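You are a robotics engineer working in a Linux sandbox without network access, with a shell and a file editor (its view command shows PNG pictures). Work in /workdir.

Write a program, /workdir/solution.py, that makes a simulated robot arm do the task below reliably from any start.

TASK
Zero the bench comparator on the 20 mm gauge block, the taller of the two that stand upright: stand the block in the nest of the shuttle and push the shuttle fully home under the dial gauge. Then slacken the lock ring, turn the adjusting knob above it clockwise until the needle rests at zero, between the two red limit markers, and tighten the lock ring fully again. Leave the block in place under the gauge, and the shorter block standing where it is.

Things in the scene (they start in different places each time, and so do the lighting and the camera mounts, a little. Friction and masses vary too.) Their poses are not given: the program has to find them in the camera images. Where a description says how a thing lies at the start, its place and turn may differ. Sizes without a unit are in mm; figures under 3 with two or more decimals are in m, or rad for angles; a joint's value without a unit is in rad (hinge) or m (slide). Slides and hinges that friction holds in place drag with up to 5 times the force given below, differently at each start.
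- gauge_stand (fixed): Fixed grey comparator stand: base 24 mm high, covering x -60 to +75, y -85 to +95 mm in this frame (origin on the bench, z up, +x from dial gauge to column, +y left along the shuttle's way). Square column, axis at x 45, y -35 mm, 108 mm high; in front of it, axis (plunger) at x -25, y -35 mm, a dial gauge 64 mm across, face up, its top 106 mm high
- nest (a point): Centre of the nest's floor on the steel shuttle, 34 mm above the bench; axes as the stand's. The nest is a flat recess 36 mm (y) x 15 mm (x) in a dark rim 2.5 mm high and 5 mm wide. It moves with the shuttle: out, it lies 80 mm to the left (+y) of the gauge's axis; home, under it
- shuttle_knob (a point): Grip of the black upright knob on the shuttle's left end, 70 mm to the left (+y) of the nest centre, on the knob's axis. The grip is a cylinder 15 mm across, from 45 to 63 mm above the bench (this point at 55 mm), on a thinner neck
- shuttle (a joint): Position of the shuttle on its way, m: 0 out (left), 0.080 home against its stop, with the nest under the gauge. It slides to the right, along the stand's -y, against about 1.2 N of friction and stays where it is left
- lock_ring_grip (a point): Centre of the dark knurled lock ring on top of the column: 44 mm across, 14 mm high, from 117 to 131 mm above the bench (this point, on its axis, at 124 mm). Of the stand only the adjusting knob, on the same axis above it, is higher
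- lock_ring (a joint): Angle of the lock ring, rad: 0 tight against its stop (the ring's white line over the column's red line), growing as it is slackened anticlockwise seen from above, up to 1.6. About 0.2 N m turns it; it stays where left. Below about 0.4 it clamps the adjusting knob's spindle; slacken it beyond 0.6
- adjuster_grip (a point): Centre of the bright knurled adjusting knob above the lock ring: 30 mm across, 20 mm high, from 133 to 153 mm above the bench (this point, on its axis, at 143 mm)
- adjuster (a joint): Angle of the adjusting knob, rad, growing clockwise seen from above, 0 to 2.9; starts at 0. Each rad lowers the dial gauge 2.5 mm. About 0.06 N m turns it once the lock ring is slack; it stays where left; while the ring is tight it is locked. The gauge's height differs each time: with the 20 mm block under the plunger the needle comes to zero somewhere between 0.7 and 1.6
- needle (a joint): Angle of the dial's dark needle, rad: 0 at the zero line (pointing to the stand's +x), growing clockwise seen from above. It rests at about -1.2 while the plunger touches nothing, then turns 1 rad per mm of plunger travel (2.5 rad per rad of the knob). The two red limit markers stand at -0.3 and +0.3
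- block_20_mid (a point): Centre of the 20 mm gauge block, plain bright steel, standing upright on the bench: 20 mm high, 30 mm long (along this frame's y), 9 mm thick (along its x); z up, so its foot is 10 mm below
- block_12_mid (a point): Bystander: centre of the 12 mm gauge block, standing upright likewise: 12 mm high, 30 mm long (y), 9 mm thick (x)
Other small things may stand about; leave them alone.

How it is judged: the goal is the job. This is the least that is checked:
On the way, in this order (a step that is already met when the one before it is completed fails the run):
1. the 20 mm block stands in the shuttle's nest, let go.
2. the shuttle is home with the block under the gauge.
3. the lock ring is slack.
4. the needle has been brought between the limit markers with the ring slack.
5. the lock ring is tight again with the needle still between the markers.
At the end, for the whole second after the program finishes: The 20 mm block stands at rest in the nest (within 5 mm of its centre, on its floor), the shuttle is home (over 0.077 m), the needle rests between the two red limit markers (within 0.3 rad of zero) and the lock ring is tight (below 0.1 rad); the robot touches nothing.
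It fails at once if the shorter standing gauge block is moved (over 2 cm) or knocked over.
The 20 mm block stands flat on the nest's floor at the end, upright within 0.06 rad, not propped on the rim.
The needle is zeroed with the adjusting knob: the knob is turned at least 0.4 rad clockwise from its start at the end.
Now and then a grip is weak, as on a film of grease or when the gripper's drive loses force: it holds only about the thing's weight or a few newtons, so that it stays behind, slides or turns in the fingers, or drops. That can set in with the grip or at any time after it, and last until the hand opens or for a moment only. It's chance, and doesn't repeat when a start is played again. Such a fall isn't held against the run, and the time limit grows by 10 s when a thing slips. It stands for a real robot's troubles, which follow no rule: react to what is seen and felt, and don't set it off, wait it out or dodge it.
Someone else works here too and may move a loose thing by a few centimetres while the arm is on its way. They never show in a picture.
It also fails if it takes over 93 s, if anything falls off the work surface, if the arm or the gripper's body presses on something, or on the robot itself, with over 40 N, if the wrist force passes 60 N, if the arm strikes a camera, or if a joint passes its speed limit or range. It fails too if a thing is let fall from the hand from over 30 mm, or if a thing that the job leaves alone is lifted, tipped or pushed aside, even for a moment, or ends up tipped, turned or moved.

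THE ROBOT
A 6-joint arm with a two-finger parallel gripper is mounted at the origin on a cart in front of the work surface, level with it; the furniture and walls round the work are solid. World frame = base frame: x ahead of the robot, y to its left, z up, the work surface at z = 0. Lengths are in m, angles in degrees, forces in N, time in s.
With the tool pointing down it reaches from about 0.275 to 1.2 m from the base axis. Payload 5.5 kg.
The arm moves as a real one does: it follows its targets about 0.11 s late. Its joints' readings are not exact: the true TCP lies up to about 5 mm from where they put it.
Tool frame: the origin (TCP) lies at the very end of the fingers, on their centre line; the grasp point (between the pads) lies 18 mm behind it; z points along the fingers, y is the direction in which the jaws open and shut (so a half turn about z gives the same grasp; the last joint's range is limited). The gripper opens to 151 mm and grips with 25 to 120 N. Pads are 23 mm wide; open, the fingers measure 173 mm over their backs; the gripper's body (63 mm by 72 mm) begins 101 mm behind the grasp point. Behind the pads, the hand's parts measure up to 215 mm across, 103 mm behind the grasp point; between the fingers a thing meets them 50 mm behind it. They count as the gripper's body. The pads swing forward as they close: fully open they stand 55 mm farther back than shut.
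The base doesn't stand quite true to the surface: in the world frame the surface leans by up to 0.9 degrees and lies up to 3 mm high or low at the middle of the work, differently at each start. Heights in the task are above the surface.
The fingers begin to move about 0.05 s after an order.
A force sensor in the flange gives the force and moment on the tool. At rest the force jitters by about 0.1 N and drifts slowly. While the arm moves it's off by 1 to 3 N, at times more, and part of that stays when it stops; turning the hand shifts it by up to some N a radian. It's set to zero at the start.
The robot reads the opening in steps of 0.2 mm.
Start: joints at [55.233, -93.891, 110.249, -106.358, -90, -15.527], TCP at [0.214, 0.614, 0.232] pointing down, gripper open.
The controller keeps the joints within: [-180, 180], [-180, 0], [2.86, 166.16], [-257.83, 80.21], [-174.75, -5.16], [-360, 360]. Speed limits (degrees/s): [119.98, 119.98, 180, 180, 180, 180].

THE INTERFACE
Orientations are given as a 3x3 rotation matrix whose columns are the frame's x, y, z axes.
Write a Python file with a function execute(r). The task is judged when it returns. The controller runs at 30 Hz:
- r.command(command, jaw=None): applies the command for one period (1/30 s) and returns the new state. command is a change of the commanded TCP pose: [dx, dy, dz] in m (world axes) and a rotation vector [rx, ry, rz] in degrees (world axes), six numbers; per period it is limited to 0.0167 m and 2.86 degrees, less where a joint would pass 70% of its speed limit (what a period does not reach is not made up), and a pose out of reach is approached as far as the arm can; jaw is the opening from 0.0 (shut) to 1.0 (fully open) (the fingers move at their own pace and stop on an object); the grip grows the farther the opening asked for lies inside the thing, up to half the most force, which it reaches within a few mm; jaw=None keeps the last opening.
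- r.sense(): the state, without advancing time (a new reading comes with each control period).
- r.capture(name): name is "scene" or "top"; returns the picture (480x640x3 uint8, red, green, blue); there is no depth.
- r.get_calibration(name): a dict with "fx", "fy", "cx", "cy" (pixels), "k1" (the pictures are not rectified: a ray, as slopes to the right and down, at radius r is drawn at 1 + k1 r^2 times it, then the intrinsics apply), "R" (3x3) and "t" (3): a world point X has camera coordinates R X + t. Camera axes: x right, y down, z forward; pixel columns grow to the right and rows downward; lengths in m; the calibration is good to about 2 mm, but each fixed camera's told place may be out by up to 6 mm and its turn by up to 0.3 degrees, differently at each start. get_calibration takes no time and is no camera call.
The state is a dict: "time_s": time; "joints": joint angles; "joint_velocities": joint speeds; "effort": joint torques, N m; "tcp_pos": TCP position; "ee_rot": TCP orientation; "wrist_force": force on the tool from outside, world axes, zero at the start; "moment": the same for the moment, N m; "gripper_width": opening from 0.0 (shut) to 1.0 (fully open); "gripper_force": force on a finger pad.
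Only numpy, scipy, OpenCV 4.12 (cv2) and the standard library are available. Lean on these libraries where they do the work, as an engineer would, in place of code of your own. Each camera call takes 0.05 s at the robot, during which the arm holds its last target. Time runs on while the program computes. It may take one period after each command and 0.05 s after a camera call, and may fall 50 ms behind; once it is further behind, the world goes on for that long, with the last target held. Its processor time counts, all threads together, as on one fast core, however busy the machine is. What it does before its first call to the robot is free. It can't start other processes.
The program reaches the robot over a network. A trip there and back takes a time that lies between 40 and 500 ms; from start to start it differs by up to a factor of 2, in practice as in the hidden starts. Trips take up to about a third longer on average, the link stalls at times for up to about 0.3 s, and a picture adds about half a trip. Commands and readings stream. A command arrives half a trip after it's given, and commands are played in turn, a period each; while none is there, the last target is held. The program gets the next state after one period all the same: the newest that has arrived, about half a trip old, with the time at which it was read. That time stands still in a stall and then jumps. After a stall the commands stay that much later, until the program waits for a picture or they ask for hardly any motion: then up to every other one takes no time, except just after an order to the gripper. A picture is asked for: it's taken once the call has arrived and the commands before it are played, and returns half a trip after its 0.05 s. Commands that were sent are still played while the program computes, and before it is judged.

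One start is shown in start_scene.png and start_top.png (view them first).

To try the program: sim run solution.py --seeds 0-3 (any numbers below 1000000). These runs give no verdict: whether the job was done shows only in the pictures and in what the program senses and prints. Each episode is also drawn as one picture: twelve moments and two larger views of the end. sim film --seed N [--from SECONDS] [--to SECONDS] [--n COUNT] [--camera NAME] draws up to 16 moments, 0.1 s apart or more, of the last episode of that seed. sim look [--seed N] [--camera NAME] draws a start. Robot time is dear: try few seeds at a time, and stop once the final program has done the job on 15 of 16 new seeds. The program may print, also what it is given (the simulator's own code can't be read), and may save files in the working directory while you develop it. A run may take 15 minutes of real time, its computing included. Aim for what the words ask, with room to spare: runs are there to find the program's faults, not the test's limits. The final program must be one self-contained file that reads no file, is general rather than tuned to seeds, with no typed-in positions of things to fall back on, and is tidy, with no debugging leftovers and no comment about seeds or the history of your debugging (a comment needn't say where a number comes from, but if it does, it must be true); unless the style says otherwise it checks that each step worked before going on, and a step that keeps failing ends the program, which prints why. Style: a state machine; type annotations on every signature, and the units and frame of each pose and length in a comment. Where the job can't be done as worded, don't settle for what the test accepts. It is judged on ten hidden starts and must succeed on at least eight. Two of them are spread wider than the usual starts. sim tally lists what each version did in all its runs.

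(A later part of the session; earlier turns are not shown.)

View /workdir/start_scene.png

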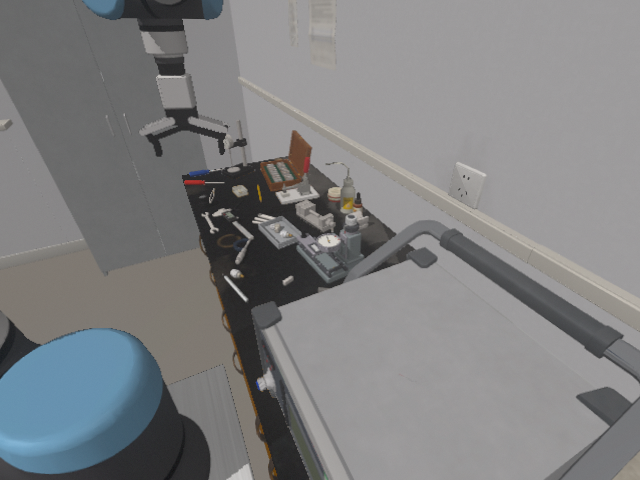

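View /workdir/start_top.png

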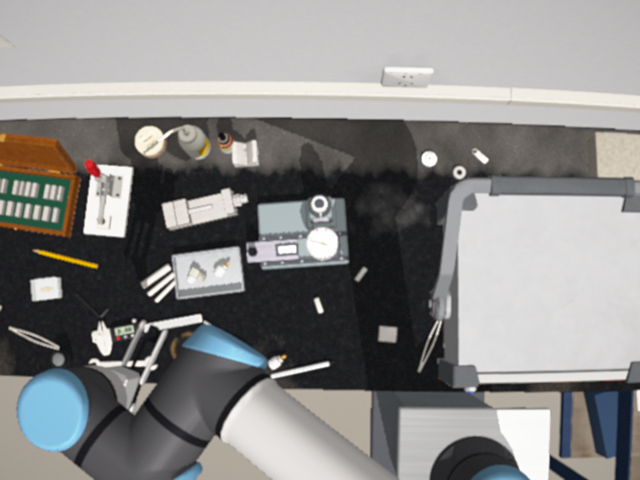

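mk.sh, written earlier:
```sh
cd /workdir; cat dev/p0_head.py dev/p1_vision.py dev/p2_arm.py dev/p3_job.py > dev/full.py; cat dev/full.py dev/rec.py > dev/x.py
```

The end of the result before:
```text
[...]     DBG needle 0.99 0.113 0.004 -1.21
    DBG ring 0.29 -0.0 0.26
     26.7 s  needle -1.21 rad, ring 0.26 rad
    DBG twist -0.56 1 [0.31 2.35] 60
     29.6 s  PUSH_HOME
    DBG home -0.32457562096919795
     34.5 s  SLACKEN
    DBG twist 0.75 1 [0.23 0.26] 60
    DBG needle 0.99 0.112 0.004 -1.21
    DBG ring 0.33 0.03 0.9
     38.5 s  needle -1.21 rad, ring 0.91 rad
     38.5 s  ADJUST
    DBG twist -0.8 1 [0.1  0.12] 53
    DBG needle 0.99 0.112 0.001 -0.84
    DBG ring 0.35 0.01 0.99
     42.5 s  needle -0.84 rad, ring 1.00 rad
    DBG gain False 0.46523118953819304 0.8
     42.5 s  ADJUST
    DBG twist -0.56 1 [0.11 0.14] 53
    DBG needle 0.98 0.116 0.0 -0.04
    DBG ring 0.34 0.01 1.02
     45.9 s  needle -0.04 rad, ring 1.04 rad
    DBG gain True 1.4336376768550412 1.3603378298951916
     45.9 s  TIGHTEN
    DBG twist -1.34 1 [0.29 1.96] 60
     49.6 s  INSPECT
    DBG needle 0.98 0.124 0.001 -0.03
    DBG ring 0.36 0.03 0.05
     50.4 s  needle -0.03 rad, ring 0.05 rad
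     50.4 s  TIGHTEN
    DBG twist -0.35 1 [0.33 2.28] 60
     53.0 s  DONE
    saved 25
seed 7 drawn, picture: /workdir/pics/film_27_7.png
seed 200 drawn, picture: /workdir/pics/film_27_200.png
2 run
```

```bash
cd /workdir; cat dev/show.py; python3 - <<'EOF'
import pickle,numpy as np
d=pickle.load(open('data/r26.pkl','rb'))
for i,(c,j,s) in enumerate(d['log']):
    if 9.8<s['time_s']<12.0: print(i,round(s['time_s'],2),None if j is None else round(j*151,1),round(s['gripper_width']*151,1),round(s['gripper_force'],1),np.round(s['wrist_force'],1),np.round(np.array(s['tcp_pos'])*1e3,1))
EOF
```

```text
import pickle,numpy as np,sys
np.set_printoptions(suppress=True,linewidth=200)
d=pickle.load(open(f'data/r{sys.argv[1]}.pkl','rb')); L=d['log']; print(d['marks'],len(L))
cmd=np.cumsum([l[0][:3] for l in L],0)+L[0][2]['tcp_pos']
for rg in sys.argv[2:]:
    print('--')
    for i in range(*[int(v) for v in rg.split(':')]):
        if i>=len(L): break
        c,j,s=L[i]; R=s['ee_rot']
        print(i,'%.2f'%s['time_s'],(cmd[i]*1e3).round(1),(s['tcp_pos']*1e3).round(1),'yaw %.2f'%np.arctan2(R[1,1],R[0,1]),'F',s['wrist_force'].round(1),'M',s['moment'].round(3),'j',None if j is None else round(j*151,1),'w %.1f g %.1f'%(s['gripper_width']*151,s['gripper_force']))
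278 9.82 52.5 56.7 0.0 [ 0.4 -2.6 -0.2] [655.1 183.2 141.7]
279 9.85 52.2 55.5 0.0 [ 0.9 -1.5 -0.1] [655.  183.  141.7]
280 9.88 52.0 54.7 0.0 [ 1.1 -1.9 -0.2] [655.1 182.7 141.7]
281 9.92 52.0 53.8 0.0 [ 0.8 -2.1  0. ] [655.  182.5 141.6]
282 9.95 None 53.1 0.0 [ 0.6 -2.1  0.5] [655.  182.3 141.7]
283 9.98 None 52.7 0.0 [ 0.8 -1.3 -0.4] [655.1 182.2 141.7]
284 10.02 None 52.2 0.0 [ 0.5 -0.5 -0.2] [655.  182.  141.7]
285 10.05 None 52.0 0.0 [ 0.5 -1.2 -0.3] [655.1 181.9 141.6]
286 10.08 None 52.0 0.0 [ 0.4 -1.2 -0.5] [655.1 181.9 141.7]
287 10.12 None 52.0 0.0 [ 0.3 -1.1 -0.3] [655.  181.8 141.6]
288 10.15 None 52.0 0.0 [ 0.1 -1.2 -0.4] [655.1 181.8 141.7]
289 10.18 None 52.0 0.0 [-0.  -1.1 -0.3] [655.  181.8 141.7]
290 10.22 None 52.0 0.0 [-0.1 -0.9 -0.5] [655.1 181.8 141.7]
291 10.25 None 52.0 0.0 [ 0.2 -0.9 -0.4] [655.1 181.8 141.7]
292 10.28 None 52.0 0.0 [ 0.3 -1.  -0.3] [655.1 181.8 141.7]
293 10.32 None 52.0 0.0 [ 0.1 -1.1 -0.5] [655.  181.8 141.6]
294 10.34 None 52.0 0.0 [ 0.1 -1.1 -0.3] [655.  181.8 141.7]
295 10.38 50.8 52.0 0.0 [ 0.2 -1.2 -0.4] [655.  181.8 141.7]
296 10.42 49.6 52.0 0.0 [ 0.2 -0.9 -0.1] [655.1 181.8 141.7]
297 10.45 48.4 52.0 0.0 [ 0.2 -1.2 -0.2] [655.1 181.8 141.7]
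298 10.48 47.2 52.0 0.0 [ 0.2 -1.  -0.3] [655.  181.8 141.6]
299 10.52 47.0 52.0 0.0 [ 0.3 -1.  -0.2] [655.1 181.8 141.7]
300 10.55 None 51.1 0.0 [ 0.2 -1.2 -0.3] [655.1 181.8 141.7]
301 10.58 46.1 49.8 0.0 [ 0.1 -1.  -0.4] [655.1 181.8 141.7]
302 10.62 44.9 48.7 0.0 [ 0.3 -0.8 -0.1] [655.  181.8 141.7]
303 10.65 43.7 47.4 0.0 [ 0.2 -1.  -0.3] [655.1 181.8 141.7]
304 10.68 42.5 47.1 0.0 [ 0.1 -1.  -0.3] [655.  181.8 141.6]
305 10.72 42.1 46.9 0.0 [ 0.2 -1.1 -0.3] [655.  181.8 141.7]
306 10.75 41.9 46.3 0.0 [ 0.2 -1.  -0.4] [655.  181.8 141.6]
307 10.78 41.3 45.1 0.0 [ 0.1 -1.1 -0.4] [655.1 181.8 141.7]
308 10.82 40.1 44.0 0.0 [ 0.2 -1.  -0.4] [655.  181.8 141.7]
309 10.85 39.0 42.7 0.0 [ 0.2 -0.8 -0.4] [655.  181.8 141.7]
310 10.88 37.8 42.3 0.0 [ 0.2 -1.2 -0.5] [655.  181.8 141.7]
311 10.92 37.3 42.0 0.0 [ 0.3 -1.  -0.4] [655.  181.8 141.7]
312 10.95 37.0 41.4 0.0 [ 0.2 -1.  -0.4] [655.1 181.8 141.6]
313 10.98 36.4 40.3 0.0 [ 0.1 -1.  -0.2] [655.  181.8 141.6]
314 11.02 35.3 39.2 0.0 [ 0.2 -1.  -0.4] [655.  181.8 141.7]
315 11.05 34.2 38.1 0.0 [ 0.3 -1.  -0.4] [655.  181.8 141.6]
316 11.08 33.1 37.4 0.0 [ 0.2 -1.  -0.4] [655.1 181.8 141.7]
317 11.12 32.4 37.2 0.0 [ 0.2 -0.9 -0.4] [655.  181.8 141.7]
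318 11.15 32.2 36.5 0.0 [ 0.2 -1.  -0.2] [655.  181.8 141.6]
319 11.18 31.5 35.4 0.0 [-0.  -1.3 -0.3] [655.  181.8 141.7]
320 11.22 30.4 34.3 0.0 [ 0.2 -1.1 -0.4] [655.  181.8 141.6]
321 11.25 29.3 33.2 0.0 [ 0.1 -0.9 -0.4] [655.  181.8 141.7]
322 11.28 28.2 32.8 0.0 [ 0.3 -0.9 -0.3] [655.1 181.8 141.7]
323 11.31 27.8 32.3 0.0 [ 0.3 -1.1 -0.2] [655.  181.8 141.6]
324 11.35 27.3 31.6 0.0 [ 0.1 -1.1 -0.3] [655.  181.8 141.6]
325 11.37 26.6 31.0 0.0 [ 0.2 -1.1 -0.4] [655.1 181.8 141.7]
326 11.37 26.0 31.0 0.0 [ 0.2 -1.1 -0.4] [655.1 181.8 141.7]
327 11.37 None 31.0 0.0 [ 0.2 -1.1 -0.4] [655.1 181.8 141.7]
328 11.37 None 31.0 0.0 [ 0.2 -1.1 -0.4] [655.1 181.8 141.7]
329 11.37 None 31.0 0.0 [ 0.2 -1.1 -0.4] [655.1 181.8 141.7]
330 11.37 None 31.0 0.0 [ 0.2 -1.1 -0.4] [655.1 181.8 141.7]
331 11.37 None 31.0 0.0 [ 0.2 -1.1 -0.4] [655.1 181.8 141.7]
332 11.37 None 31.0 0.0 [ 0.2 -1.1 -0.4] [655.1 181.8 141.7]
333 11.65 None 28.3 22.0 [-1.1 -2.4  3.4] [655.2 181.7 141.9]
334 11.68 52.0 28.3 22.0 [-1.1 -2.5  3.5] [655.2 181.7 141.9]
335 11.72 None 28.3 22.0 [-0.9 -2.6  3.6] [655.2 181.7 141.9]
336 11.75 None 28.3 24.2 [-1.4 -2.4  5.2] [655.2 181.7 141.9]
337 11.78 None 27.9 29.7 [-2.3 -2.5  7. ] [655.2 181.7 142. ]
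338 11.82 None 27.4 36.6 [-3.4 -2.6  9. ] [655.2 181.7 142. ]
339 11.85 None 27.2 40.1 [-3.6 -2.8  7.3] [655.2 181.7 142.1]
340 11.88 None 27.2 40.2 [-3.4 -2.5  7. ] [655.2 181.7 142.1]
341 11.92 None 27.2 40.2 [-3.2 -2.6  7.1] [655.2 181.7 142.1]
342 11.93 None 27.2 40.2 [-3.1 -2.5  7. ] [655.2 181.7 142.1]
343 11.93 None 27.2 40.2 [-3.1 -2.5  7. ] [655.2 181.7 142.1]
```

```bash
cd /workdir; cat > dev/fin.sh <<'EOF'
cd /workdir; sh dev/mk.sh; grep -v DBG dev/full.py > solution.py
python3 - <<'P'
import ast,re
s=open('solution.py').read(); t=ast.parse(s)
for i,l in enumerate(s.splitlines(),1):
    if len(l)>120: print('long',i)
for n in ast.walk(t):
    if isinstance(n,ast.FunctionDef):
        a=n.args
        if n.returns is None or any(x.annotation is None and x.arg!='self' for x in a.args+a.kwonlyargs+([a.vararg] if a.vararg else [])): print('unannot',n.name)
for w in set(re.findall(r'[A-Za-z_][A-Za-z_0-9]*',s)):
    if len(re.findall(r'\b'+w+r'\b',s))==1 and re.search(r'(def |class |^|, |self\.)'+w+r'\b( =|\(|,.* = |:)',s,re.M): print('once',w,end='; ')
print(len(s.splitlines()))
P
EOF
sh dev/fin.sh; python3 -m pyflakes solution.py 2>&1 | head; grep -n -i "seed\|debug" solution.py
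```

```text
once test_block; once tighten; once move_out; once survey; once touch_bench; once look_at_blocks; once inspect; once touch_knob; once find_again; once secure_ring; once adjust; once pick; once execute; once stand_up; once slacken; once push_home; once seat; 1248
```

```bash
cd /workdir; wc -l dev/p*.py; sim run solution.py --seeds 301-304 2>&1 | cut -c1-200
```

```text
   85 dev/p0_head.py
  262 dev/p1_vision.py
  227 dev/p2_arm.py
   78 dev/p2b_room.py
  613 dev/p3_job.py
   19 dev/plot.py
 1284 total
seed 301: ran (63.3 s, 0.59 s of it while the program computed)
  peaks (forces smoothed over 0.04 s; joint_speed as a share of its limit): {'wrist_N': 37.02, 'joint_speed': 0.51}; upsets: ['block_20 was moved 23 mm at 1.5 s']
  printed:
      0.0 s  SURVEY
      0.0 s  TOUCH_BENCH
      6.1 s  TOUCH_KNOB
     12.5 s  SECURE_RING
     13.4 s  needle -1.24 rad, ring 0.25 rad
     16.4 s  LOOK_AT_BLOCKS
     17.9 s  TEST_BLOCK
     21.7 s  PICK
     22.6 s  CARRY
     24.0 s  SEAT
     28.4 s  SECURE_RING
     30.3 s  needle -1.22 rad, ring 0.25 rad
     33.3 s  PUSH_HOME
     39.5 s  SLACKEN
     43.8 s  needle -1.24 rad, ring 0.90 rad
     43.8 s  ADJUST
     47.7 s  needle -1.07 rad, ring 0.98 rad
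     47.7 s  ADJUST
     51.5 s  needle -0.10 rad, ring 1.05 rad
     51.5 s  ADJUST
     54.4 s  needle +0.04 rad, ring hidden
     54.4 s  TIGHTEN
     58.4 s  INSPECT
     59.2 s  needle +0.09 rad, ring 0.03 rad
     59.2 s  TIGHTEN
     61.8 s  DONE
seed 302: ran (60.74 s, 0.55 s of it while the program computed)
  peaks (forces smoothed over 0.04 s; joint_speed as a share of its limit): {'wrist_N': 26.36, 'joint_speed': 0.5}; upsets: ['block_20 was moved 35 mm at 1.7 s']
  printed:
      0.0 s  SURVEY
      0.0 s  TOUCH_BENCH
      5.7 s  TOUCH_KNOB
     11.3 s  SECURE_RING
     12.0 s  needle -1.20 rad, ring 0.23 rad
     14.7 s  LOOK_AT_BLOCKS
     15.8 s  TEST_BLOCK
     20.0 s  TEST_BLOCK
     23.1 s  PICK
     23.7 s  CARRY
     25.1 s  SEAT
     28.8 s  SECURE_RING
     30.6 s  needle -1.20 rad, ring 0.28 rad
     33.5 s  PUSH_HOME
     38.3 s  SLACKEN
     42.4 s  needle -1.20 rad, ring 0.94 rad
     42.4 s  ADJUST
     46.1 s  needle -1.16 rad, ring 0.99 rad
     46.1 s  ADJUST
     49.4 s  needle -0.45 rad, ring 1.03 rad
     49.4 s  ADJUST
     52.3 s  needle -0.00 rad, ring 1.09 rad
     52.3 s  TIGHTEN
     56.1 s  INSPECT
     56.9 s  needle -0.00 rad, ring 0.02 rad
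     56.9 s  TIGHTEN
     59.3 s  DONE
seed 303: ran (74.18 s, 0.78 s of it while the program computed)
  peaks (forces smoothed over 0.04 s; joint_speed as a share of its limit): {'wrist_N': 37.72, 'joint_speed': 0.54}
  printed:
      0.0 s  SURVEY
      0.0 s  TOUCH_BENCH
      5.7 s  TOUCH_KNOB
     12.0 s  SECURE_RING
     12.9 s  needle -1.30 rad, ring 0.27 rad
     15.8 s  LOOK_AT_BLOCKS
     16.5 s  TEST_BLOCK
     20.1 s  TEST_BLOCK
     20.1 s  TOUCH_BENCH
     25.1 s  TEST_BLOCK
     28.1 s  PICK
     28.8 s  CARRY
     29.3 s  the block has slipped from the fingers
     29.4 s  FIND_AGAIN
     33.6 s  PICK
     34.3 s  CARRY
     35.9 s  SEAT
     40.2 s  SECURE_RING
     41.9 s  needle -1.27 rad, ring 0.45 rad
     44.9 s  PUSH_HOME
     50.1 s  SLACKEN
     54.3 s  needle -1.34 rad, ring 0.93 rad
     54.3 s  ADJUST
     58.1 s  needle -1.13 rad, ring 0.99 rad
     58.1 s  ADJUST
     61.6 s  needle -0.45 rad, ring 1.03 rad
     61.6 s  ADJUST
     64.7 s  needle -0.03 rad, ring 1.07 rad
     64.7 s  TIGHTEN
     68.6 s  INSPECT
     70.1 s  needle -0.08 rad, ring 0.04 rad
     70.1 s  TIGHTEN
     72.8 s  DONE
seed 304: ran (60.41 s, 0.57 s of it while the program computed)
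  peaks (forces smoothed over 0.04 s; joint_speed as a share of its limit): {'wrist_N': 32.86, 'joint_speed': 0.51}
  printed:
      0.0 s  SURVEY
      0.0 s  TOUCH_BENCH
      5.8 s  TOUCH_KNOB
     11.6 s  SECURE_RING
     12.5 s  needle -1.27 rad, ring 0.25 rad
     15.3 s  LOOK_AT_BLOCKS
     16.2 s  TEST_BLOCK
     19.9 s  TEST_BLOCK
     23.4 s  PICK
     24.2 s  CARRY
     25.8 s  SEAT
     30.4 s  SECURE_RING
     32.2 s  needle -1.23 rad, ring 0.26 rad
     35.1 s  PUSH_HOME
     39.9 s  SLACKEN
     44.0 s  needle -1.26 rad, ring 0.91 rad
     44.0 s  ADJUST
     47.8 s  needle -0.83 rad, ring 0.95 rad
     47.8 s  ADJUST
     51.3 s  needle -0.08 rad, ring 1.00 rad
     51.3 s  TIGHTEN
     55.5 s  INSPECT
     56.3 s  needle -0.07 rad, ring 0.01 rad
     56.3 s  TIGHTEN
     59.0 s  DONE
seed 301 drawn, picture: /workdir/pics/film_31_301.png
seed 302 drawn, picture: /workdir/pics/film_31_302.png
seed 303 drawn, picture: /workdir/pics/film_31_303.png
seed 304 drawn, picture: /workdir/pics/film_31_304.png
4 run
```

View /workdir/pics/film_31_303.png

View /workdir/pics/film_31_301.png

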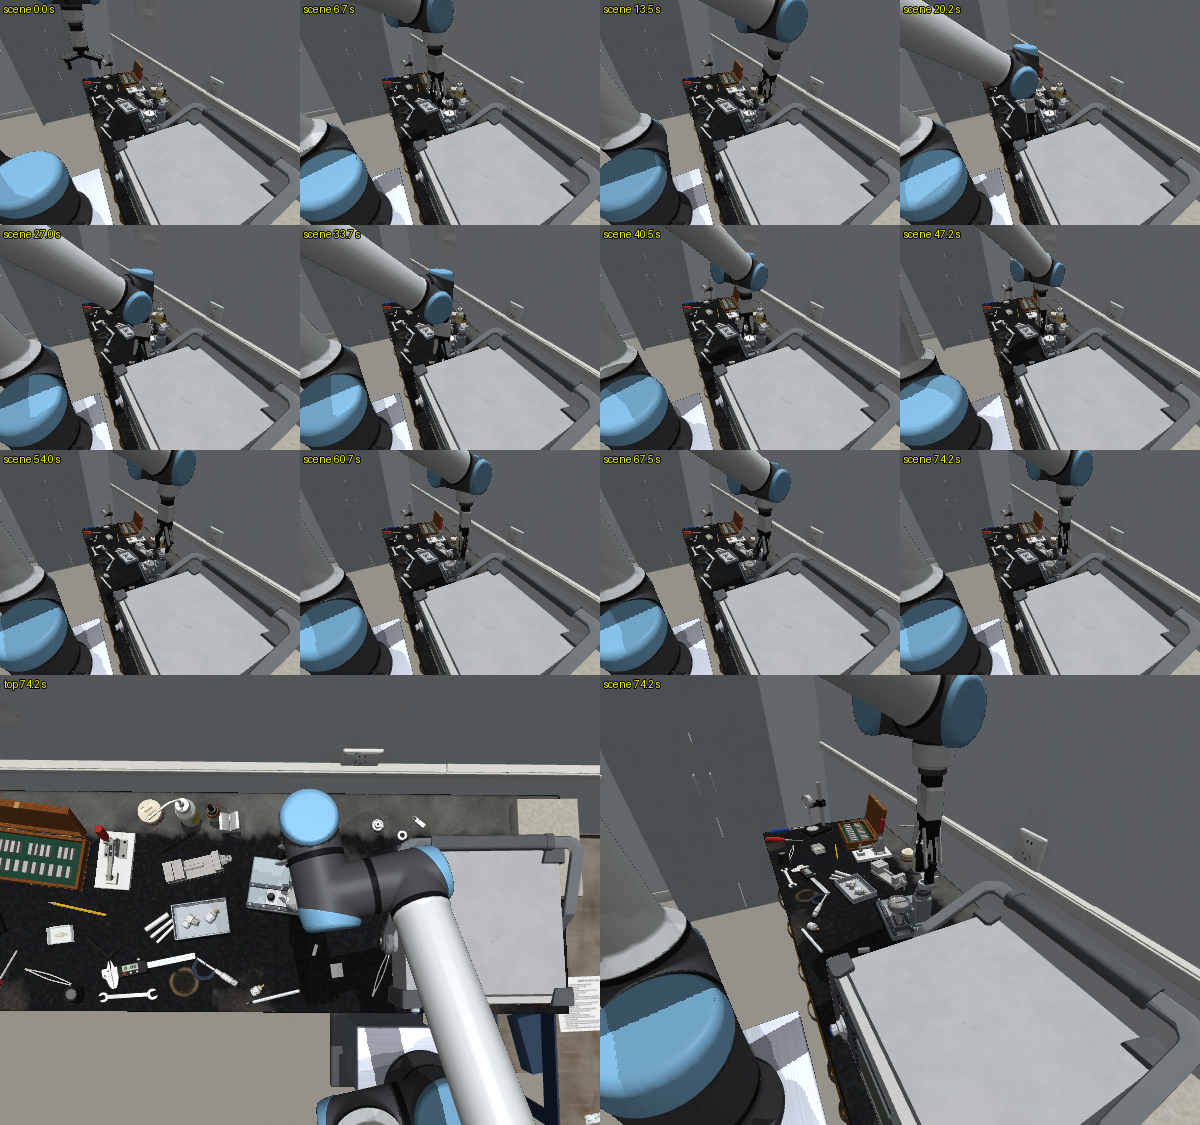

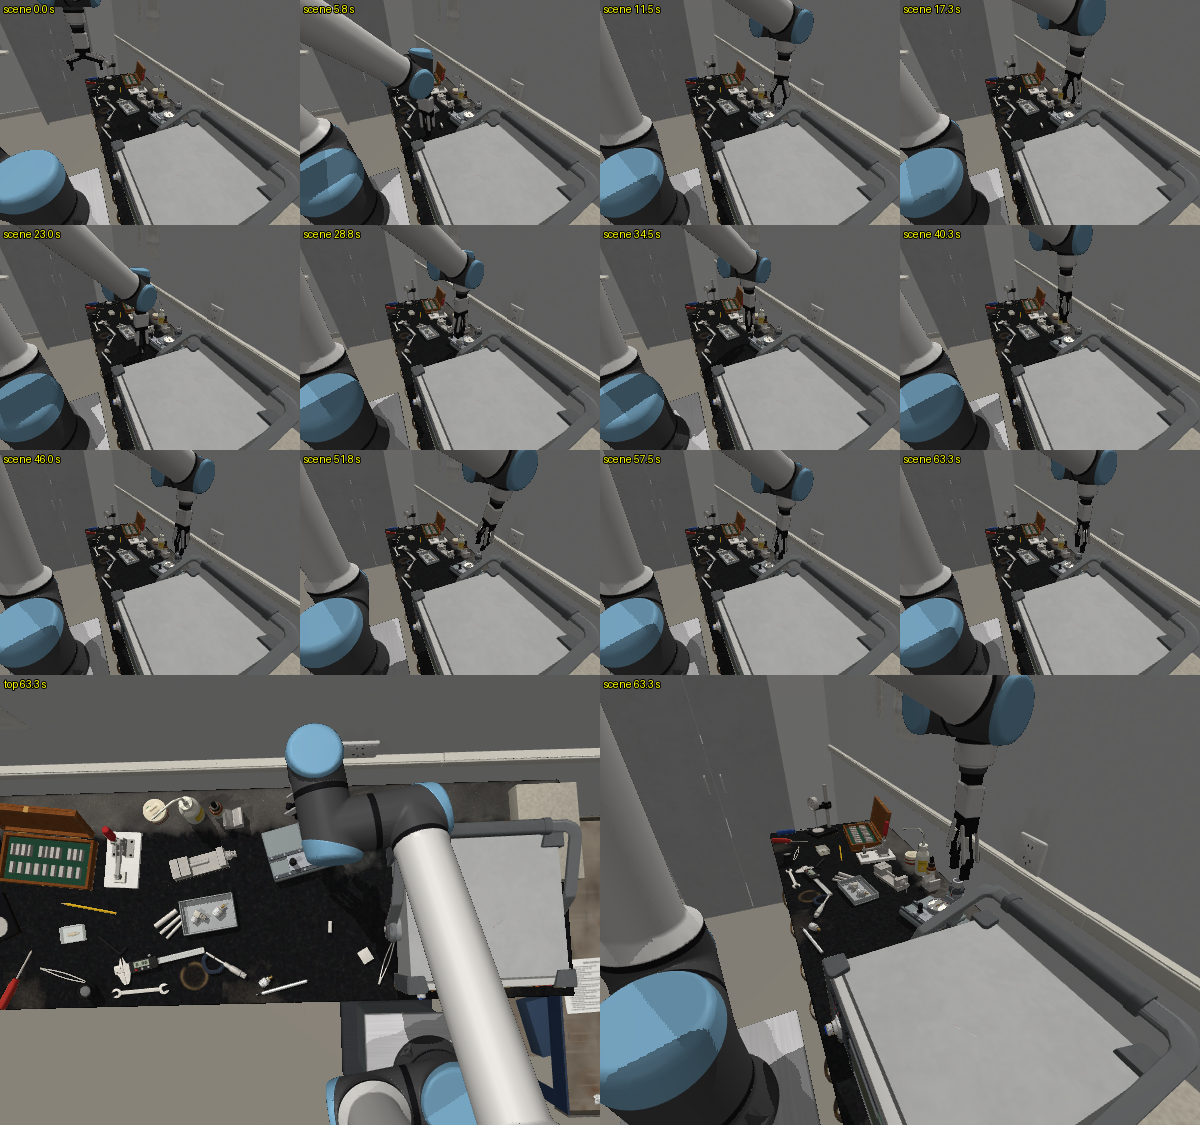

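```bash
cd /workdir; sim run solution.py --seeds 305-308 2>&1 | cut -c1-220 | grep -v "ADJUST$"
```

```text
seed 305: ran (67.44 s, 0.62 s of it while the program computed)
  peaks (forces smoothed over 0.04 s; joint_speed as a share of its limit): {'wrist_N': 28.62, 'joint_speed': 0.53}; upsets: ['block_20 was moved 32 mm at 1.3 s']
  printed:
      0.0 s  SURVEY
      0.0 s  TOUCH_BENCH
      6.5 s  TOUCH_KNOB
     12.5 s  SECURE_RING
     13.4 s  needle -1.22 rad, ring 0.27 rad
     16.3 s  LOOK_AT_BLOCKS
     17.1 s  TEST_BLOCK
     21.1 s  TEST_BLOCK
     25.1 s  PICK
     25.8 s  CARRY
     27.3 s  SEAT
     32.3 s  SECURE_RING
     34.0 s  needle -1.22 rad, ring 0.30 rad
     37.1 s  PUSH_HOME
     42.1 s  SLACKEN
     47.2 s  needle -1.22 rad, ring 0.91 rad
     51.1 s  needle -1.21 rad, ring 0.97 rad
     54.8 s  needle -0.71 rad, ring 1.02 rad
     58.3 s  needle -0.01 rad, ring 1.07 rad
     58.3 s  TIGHTEN
     62.5 s  INSPECT
     63.3 s  needle -0.01 rad, ring 0.02 rad
     63.3 s  TIGHTEN
     66.0 s  DONE
seed 306: ran (67.12 s, 0.57 s of it while the program computed)
  peaks (forces smoothed over 0.04 s; joint_speed as a share of its limit): {'wrist_N': 28.04, 'joint_speed': 0.53}; upsets: ['block_20 was moved 31 mm at 1.5 s']
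  printed:
      0.0 s  SURVEY
      0.0 s  TOUCH_BENCH
      5.2 s  TOUCH_KNOB
     12.2 s  SECURE_RING
     13.8 s  needle -1.09 rad, ring 0.28 rad
     16.9 s  LOOK_AT_BLOCKS
     17.9 s  TEST_BLOCK
     22.1 s  TEST_BLOCK
     25.6 s  PICK
     26.4 s  CARRY
     28.4 s  SEAT
     31.7 s  SECURE_RING
     34.0 s  needle -1.05 rad, ring 0.31 rad
     37.1 s  PUSH_HOME
     42.2 s  SLACKEN
     47.3 s  needle -0.93 rad, ring 0.92 rad
     51.1 s  needle -0.93 rad, ring 0.99 rad
     54.9 s  needle -0.12 rad, ring 1.03 rad
     57.9 s  needle +0.01 rad, ring 1.08 rad
     57.9 s  TIGHTEN
     62.0 s  INSPECT
     62.9 s  needle +0.01 rad, ring 0.00 rad
     62.9 s  TIGHTEN
     65.6 s  DONE
seed 307: ran (73.27 s, 1.13 s of it while the program computed)
  peaks (forces smoothed over 0.04 s; joint_speed as a share of its limit): {'wrist_N': 34.0, 'joint_speed': 0.57}
  printed:
      0.0 s  SURVEY
      0.0 s  TOUCH_BENCH
      5.7 s  TOUCH_KNOB
     11.4 s  SECURE_RING
     12.4 s  needle -1.22 rad, ring 0.24 rad
     15.4 s  LOOK_AT_BLOCKS
     16.3 s  TEST_BLOCK
     20.0 s  LOOK_AT_BLOCKS
     21.2 s  TEST_BLOCK
     26.1 s  PICK
     26.8 s  MOVE_OUT
     31.2 s  FIND_AGAIN
     36.1 s  PICK
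     36.8 s  CARRY
     38.6 s  SEAT
     42.7 s  SECURE_RING
     44.3 s  needle -1.22 rad, ring 0.48 rad
     47.5 s  PUSH_HOME
     52.5 s  SLACKEN
     56.7 s  needle -1.22 rad, ring 0.92 rad
     60.5 s  needle -0.97 rad, ring 0.96 rad
     64.2 s  needle -0.05 rad, ring 1.02 rad
     64.2 s  TIGHTEN
     68.3 s  INSPECT
     69.1 s  needle -0.04 rad, ring 0.02 rad
     69.1 s  TIGHTEN
     71.8 s  DONE
seed 308: ran (63.33 s, 0.57 s of it while the program computed)
  peaks (forces smoothed over 0.04 s; joint_speed as a share of its limit): {'wrist_N': 24.61, 'joint_speed': 0.51}; upsets: ['block_20 was moved 21 mm at 1.5 s']
  printed:
      0.0 s  SURVEY
      0.0 s  TOUCH_BENCH
      6.0 s  TOUCH_KNOB
     12.1 s  SECURE_RING
     13.0 s  needle -1.22 rad, ring 0.28 rad
     15.8 s  LOOK_AT_BLOCKS
     16.7 s  TEST_BLOCK
     20.4 s  TEST_BLOCK
     23.7 s  PICK
     24.4 s  CARRY
     25.9 s  SEAT
     29.9 s  SECURE_RING
     31.7 s  needle -1.22 rad, ring 0.32 rad
     34.5 s  PUSH_HOME
     39.4 s  SLACKEN
     43.5 s  needle -1.22 rad, ring 0.92 rad
     48.2 s  needle -1.22 rad, ring 1.00 rad
     51.6 s  needle -0.61 rad, ring 1.04 rad
     54.8 s  needle -0.02 rad, ring 1.09 rad
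     54.8 s  TIGHTEN
     58.6 s  INSPECT
     59.4 s  needle -0.02 rad, ring 0.04 rad
     59.4 s  TIGHTEN
     61.9 s  DONE
seed 305 drawn, picture: /workdir/pics/film_35_305.png
seed 306 drawn, picture: /workdir/pics/film_35_306.png
seed 307 drawn, picture: /workdir/pics/film_35_307.png
seed 308 drawn, picture: /workdir/pics/film_35_308.png
4 run
```

```bash
cd /workdir; sim run dev/x.py --seeds 306,303 2>&1 | cut -c1-220 | grep -E "seed|needle|saved|DBG \["; cat dev/seated.py
```

```text
seed 306: ran (68.66 s, 0.56 s of it while the program computed)
    DBG [0.962 0.979 0.988 0.235] [ 0.4 -1.9  0. ] [ -2.  -79.4  70. ] [-2.  69.4 21. ]
    DBG needle 0.92 0.009 0.008 0.3
    DBG needle 0.94 0.157 0.006 -1.08
     13.8 s  needle -1.09 rad, ring 0.28 rad
    DBG needle 0.93 0.014 0.007 -0.9
    DBG needle 0.93 0.06 0.006 -0.99
     35.6 s  needle -0.99 rad, ring 0.32 rad
    DBG needle 0.93 0.029 0.007 -0.91
     48.9 s  needle -0.90 rad, ring 0.92 rad
    DBG needle 0.95 0.133 0.015 -0.92
     52.7 s  needle -0.92 rad, ring 0.99 rad
    DBG needle 0.95 0.18 0.012 -0.17
     56.4 s  needle -0.17 rad, ring 1.03 rad
    DBG needle 0.95 0.19 0.009 0.03
     59.5 s  needle +0.03 rad, ring 1.08 rad
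    DBG needle 0.94 0.183 0.012 0.03
     64.4 s  needle +0.03 rad, ring 0.00 rad
    saved 27
seed 303: ran (68.78 s, 0.62 s of it while the program computed)
    DBG [ 0.944  0.981  0.974 -0.118] [ 0.1 -0.9  0. ] [ -1.4 -72.1  70. ] [-1.4 67.4 21. ]
    DBG needle 0.99 0.27 -0.0 -1.3
     13.1 s  needle -1.30 rad, ring 0.28 rad
    DBG needle 0.99 0.121 0.011 -1.27
     36.6 s  needle -1.27 rad, ring 0.36 rad
    DBG needle 0.99 0.275 -0.01 -1.31
     48.6 s  needle -1.31 rad, ring 0.93 rad
    DBG needle 0.99 0.136 -0.025 -1.14
     52.6 s  needle -1.13 rad, ring 0.99 rad
    DBG needle 0.99 0.102 -0.017 -0.44
     56.2 s  needle -0.44 rad, ring 1.03 rad
    DBG needle 0.99 0.151 0.032 -0.03
     59.3 s  needle -0.03 rad, ring 1.07 rad
    DBG needle 0.99 0.14 0.077 0.0
    DBG needle 0.98 0.171 -0.018 -0.09
     64.6 s  needle -0.11 rad, ring 0.04 rad
    saved 28
seed 303 drawn, picture: /workdir/pics/film_37_303.png
seed 306 drawn, picture: /workdir/pics/film_37_306.png
import pickle,sys
exec(open('dev/full.py').read().replace("print('DBG","(lambda *a:0)('DBG"))
rows=[]
for k in sys.argv[1:]:
    d=pickle.load(open(f'data/r{k}.pkl','rb')); c=d['cal']['top']; S=find_stand(Picture(d['pics'][0][2],c))
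    i0=[i for m,i in d['marks'] if m=='SECURE_RING'][0]; p=[p for n,i,p in d['pics'] if i>i0][0]
    Y,X=np.meshgrid(np.arange(32,-32,-.2),np.arange(20,-20,-.2)); col=[]
    for im,z in ((d['pics'][0][2],0),(p,0)):
        P=Picture(im,c); uv=P.pixels(S.nest+np.stack([X,Y,X*0+z],-1)/1e3@turn_z(S.yaw).T).astype(np.float32)
        col.append(cv2.remap(im[...,::-1].copy(),uv,None,cv2.INTER_CUBIC))
    rows.append(np.vstack(col))
    Mz=np.array([l[2]['moment'][2] for l in d['log']]); ms=d['marks']+[('e',len(Mz))]
    print(k,[(m,round(Mz[i:j].max(),2)) for (m,i),(_,j) in zip(ms,ms[1:]) if m in('TIGHTEN','SECURE_RING')])
cv2.imwrite('/tmp/a.png',np.hstack(rows))
```

```bash
cd /workdir; cat > dev/dial.py <<'EOF'
import pickle,sys
exec(open('dev/full.py').read().replace("print('DBG","(lambda *a:0)('DBG"))
rows=[]
for k in sys.argv[1:]:
    d=pickle.load(open(f'data/r{k}.pkl','rb')); c=d['cal']['top']; S=find_stand(Picture(d['pics'][0][2],c))
    Y,X=np.meshgrid(np.arange(36,-36,-.36),np.arange(36,-36,-.36)); col=[]
    for n,i,im in d['pics']:
        P=Picture(im,c); hub,sc=find_hub(P,S.dial)
        if sc<.5: continue
        uv=P.pixels(S.dial+np.stack([X,Y,X*0],-1)/1e3@turn_z(S.yaw).T).astype(np.float32)
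        t=cv2.remap(im[...,::-1].copy(),uv,None,cv2.INTER_CUBIC); a=read_needle(P,S)
        if a is not None:
            h=(hub-S.dial)@turn_z(S.yaw)*1e3
            for r in (27,30,33): cv2.circle(t,(int(100-(h[1]-r*np.sin(a))/.36),int(100-(h[0]+r*np.cos(a))/.36)),1,(0,255,0),-1)
        cv2.putText(t,'%d %s'%(i,None if a is None else round(a,2)),(2,14),0,.5,(0,255,255)); col.append(t)
    col=(col+[col[0]*0]*12)[:12]; rows+= [np.hstack(col[:6]),np.hstack(col[6:])]
cv2.imwrite('/tmp/a.png',np.vstack(rows))
EOF
python3 dev/dial.py 27 28
```

View /tmp/a.png

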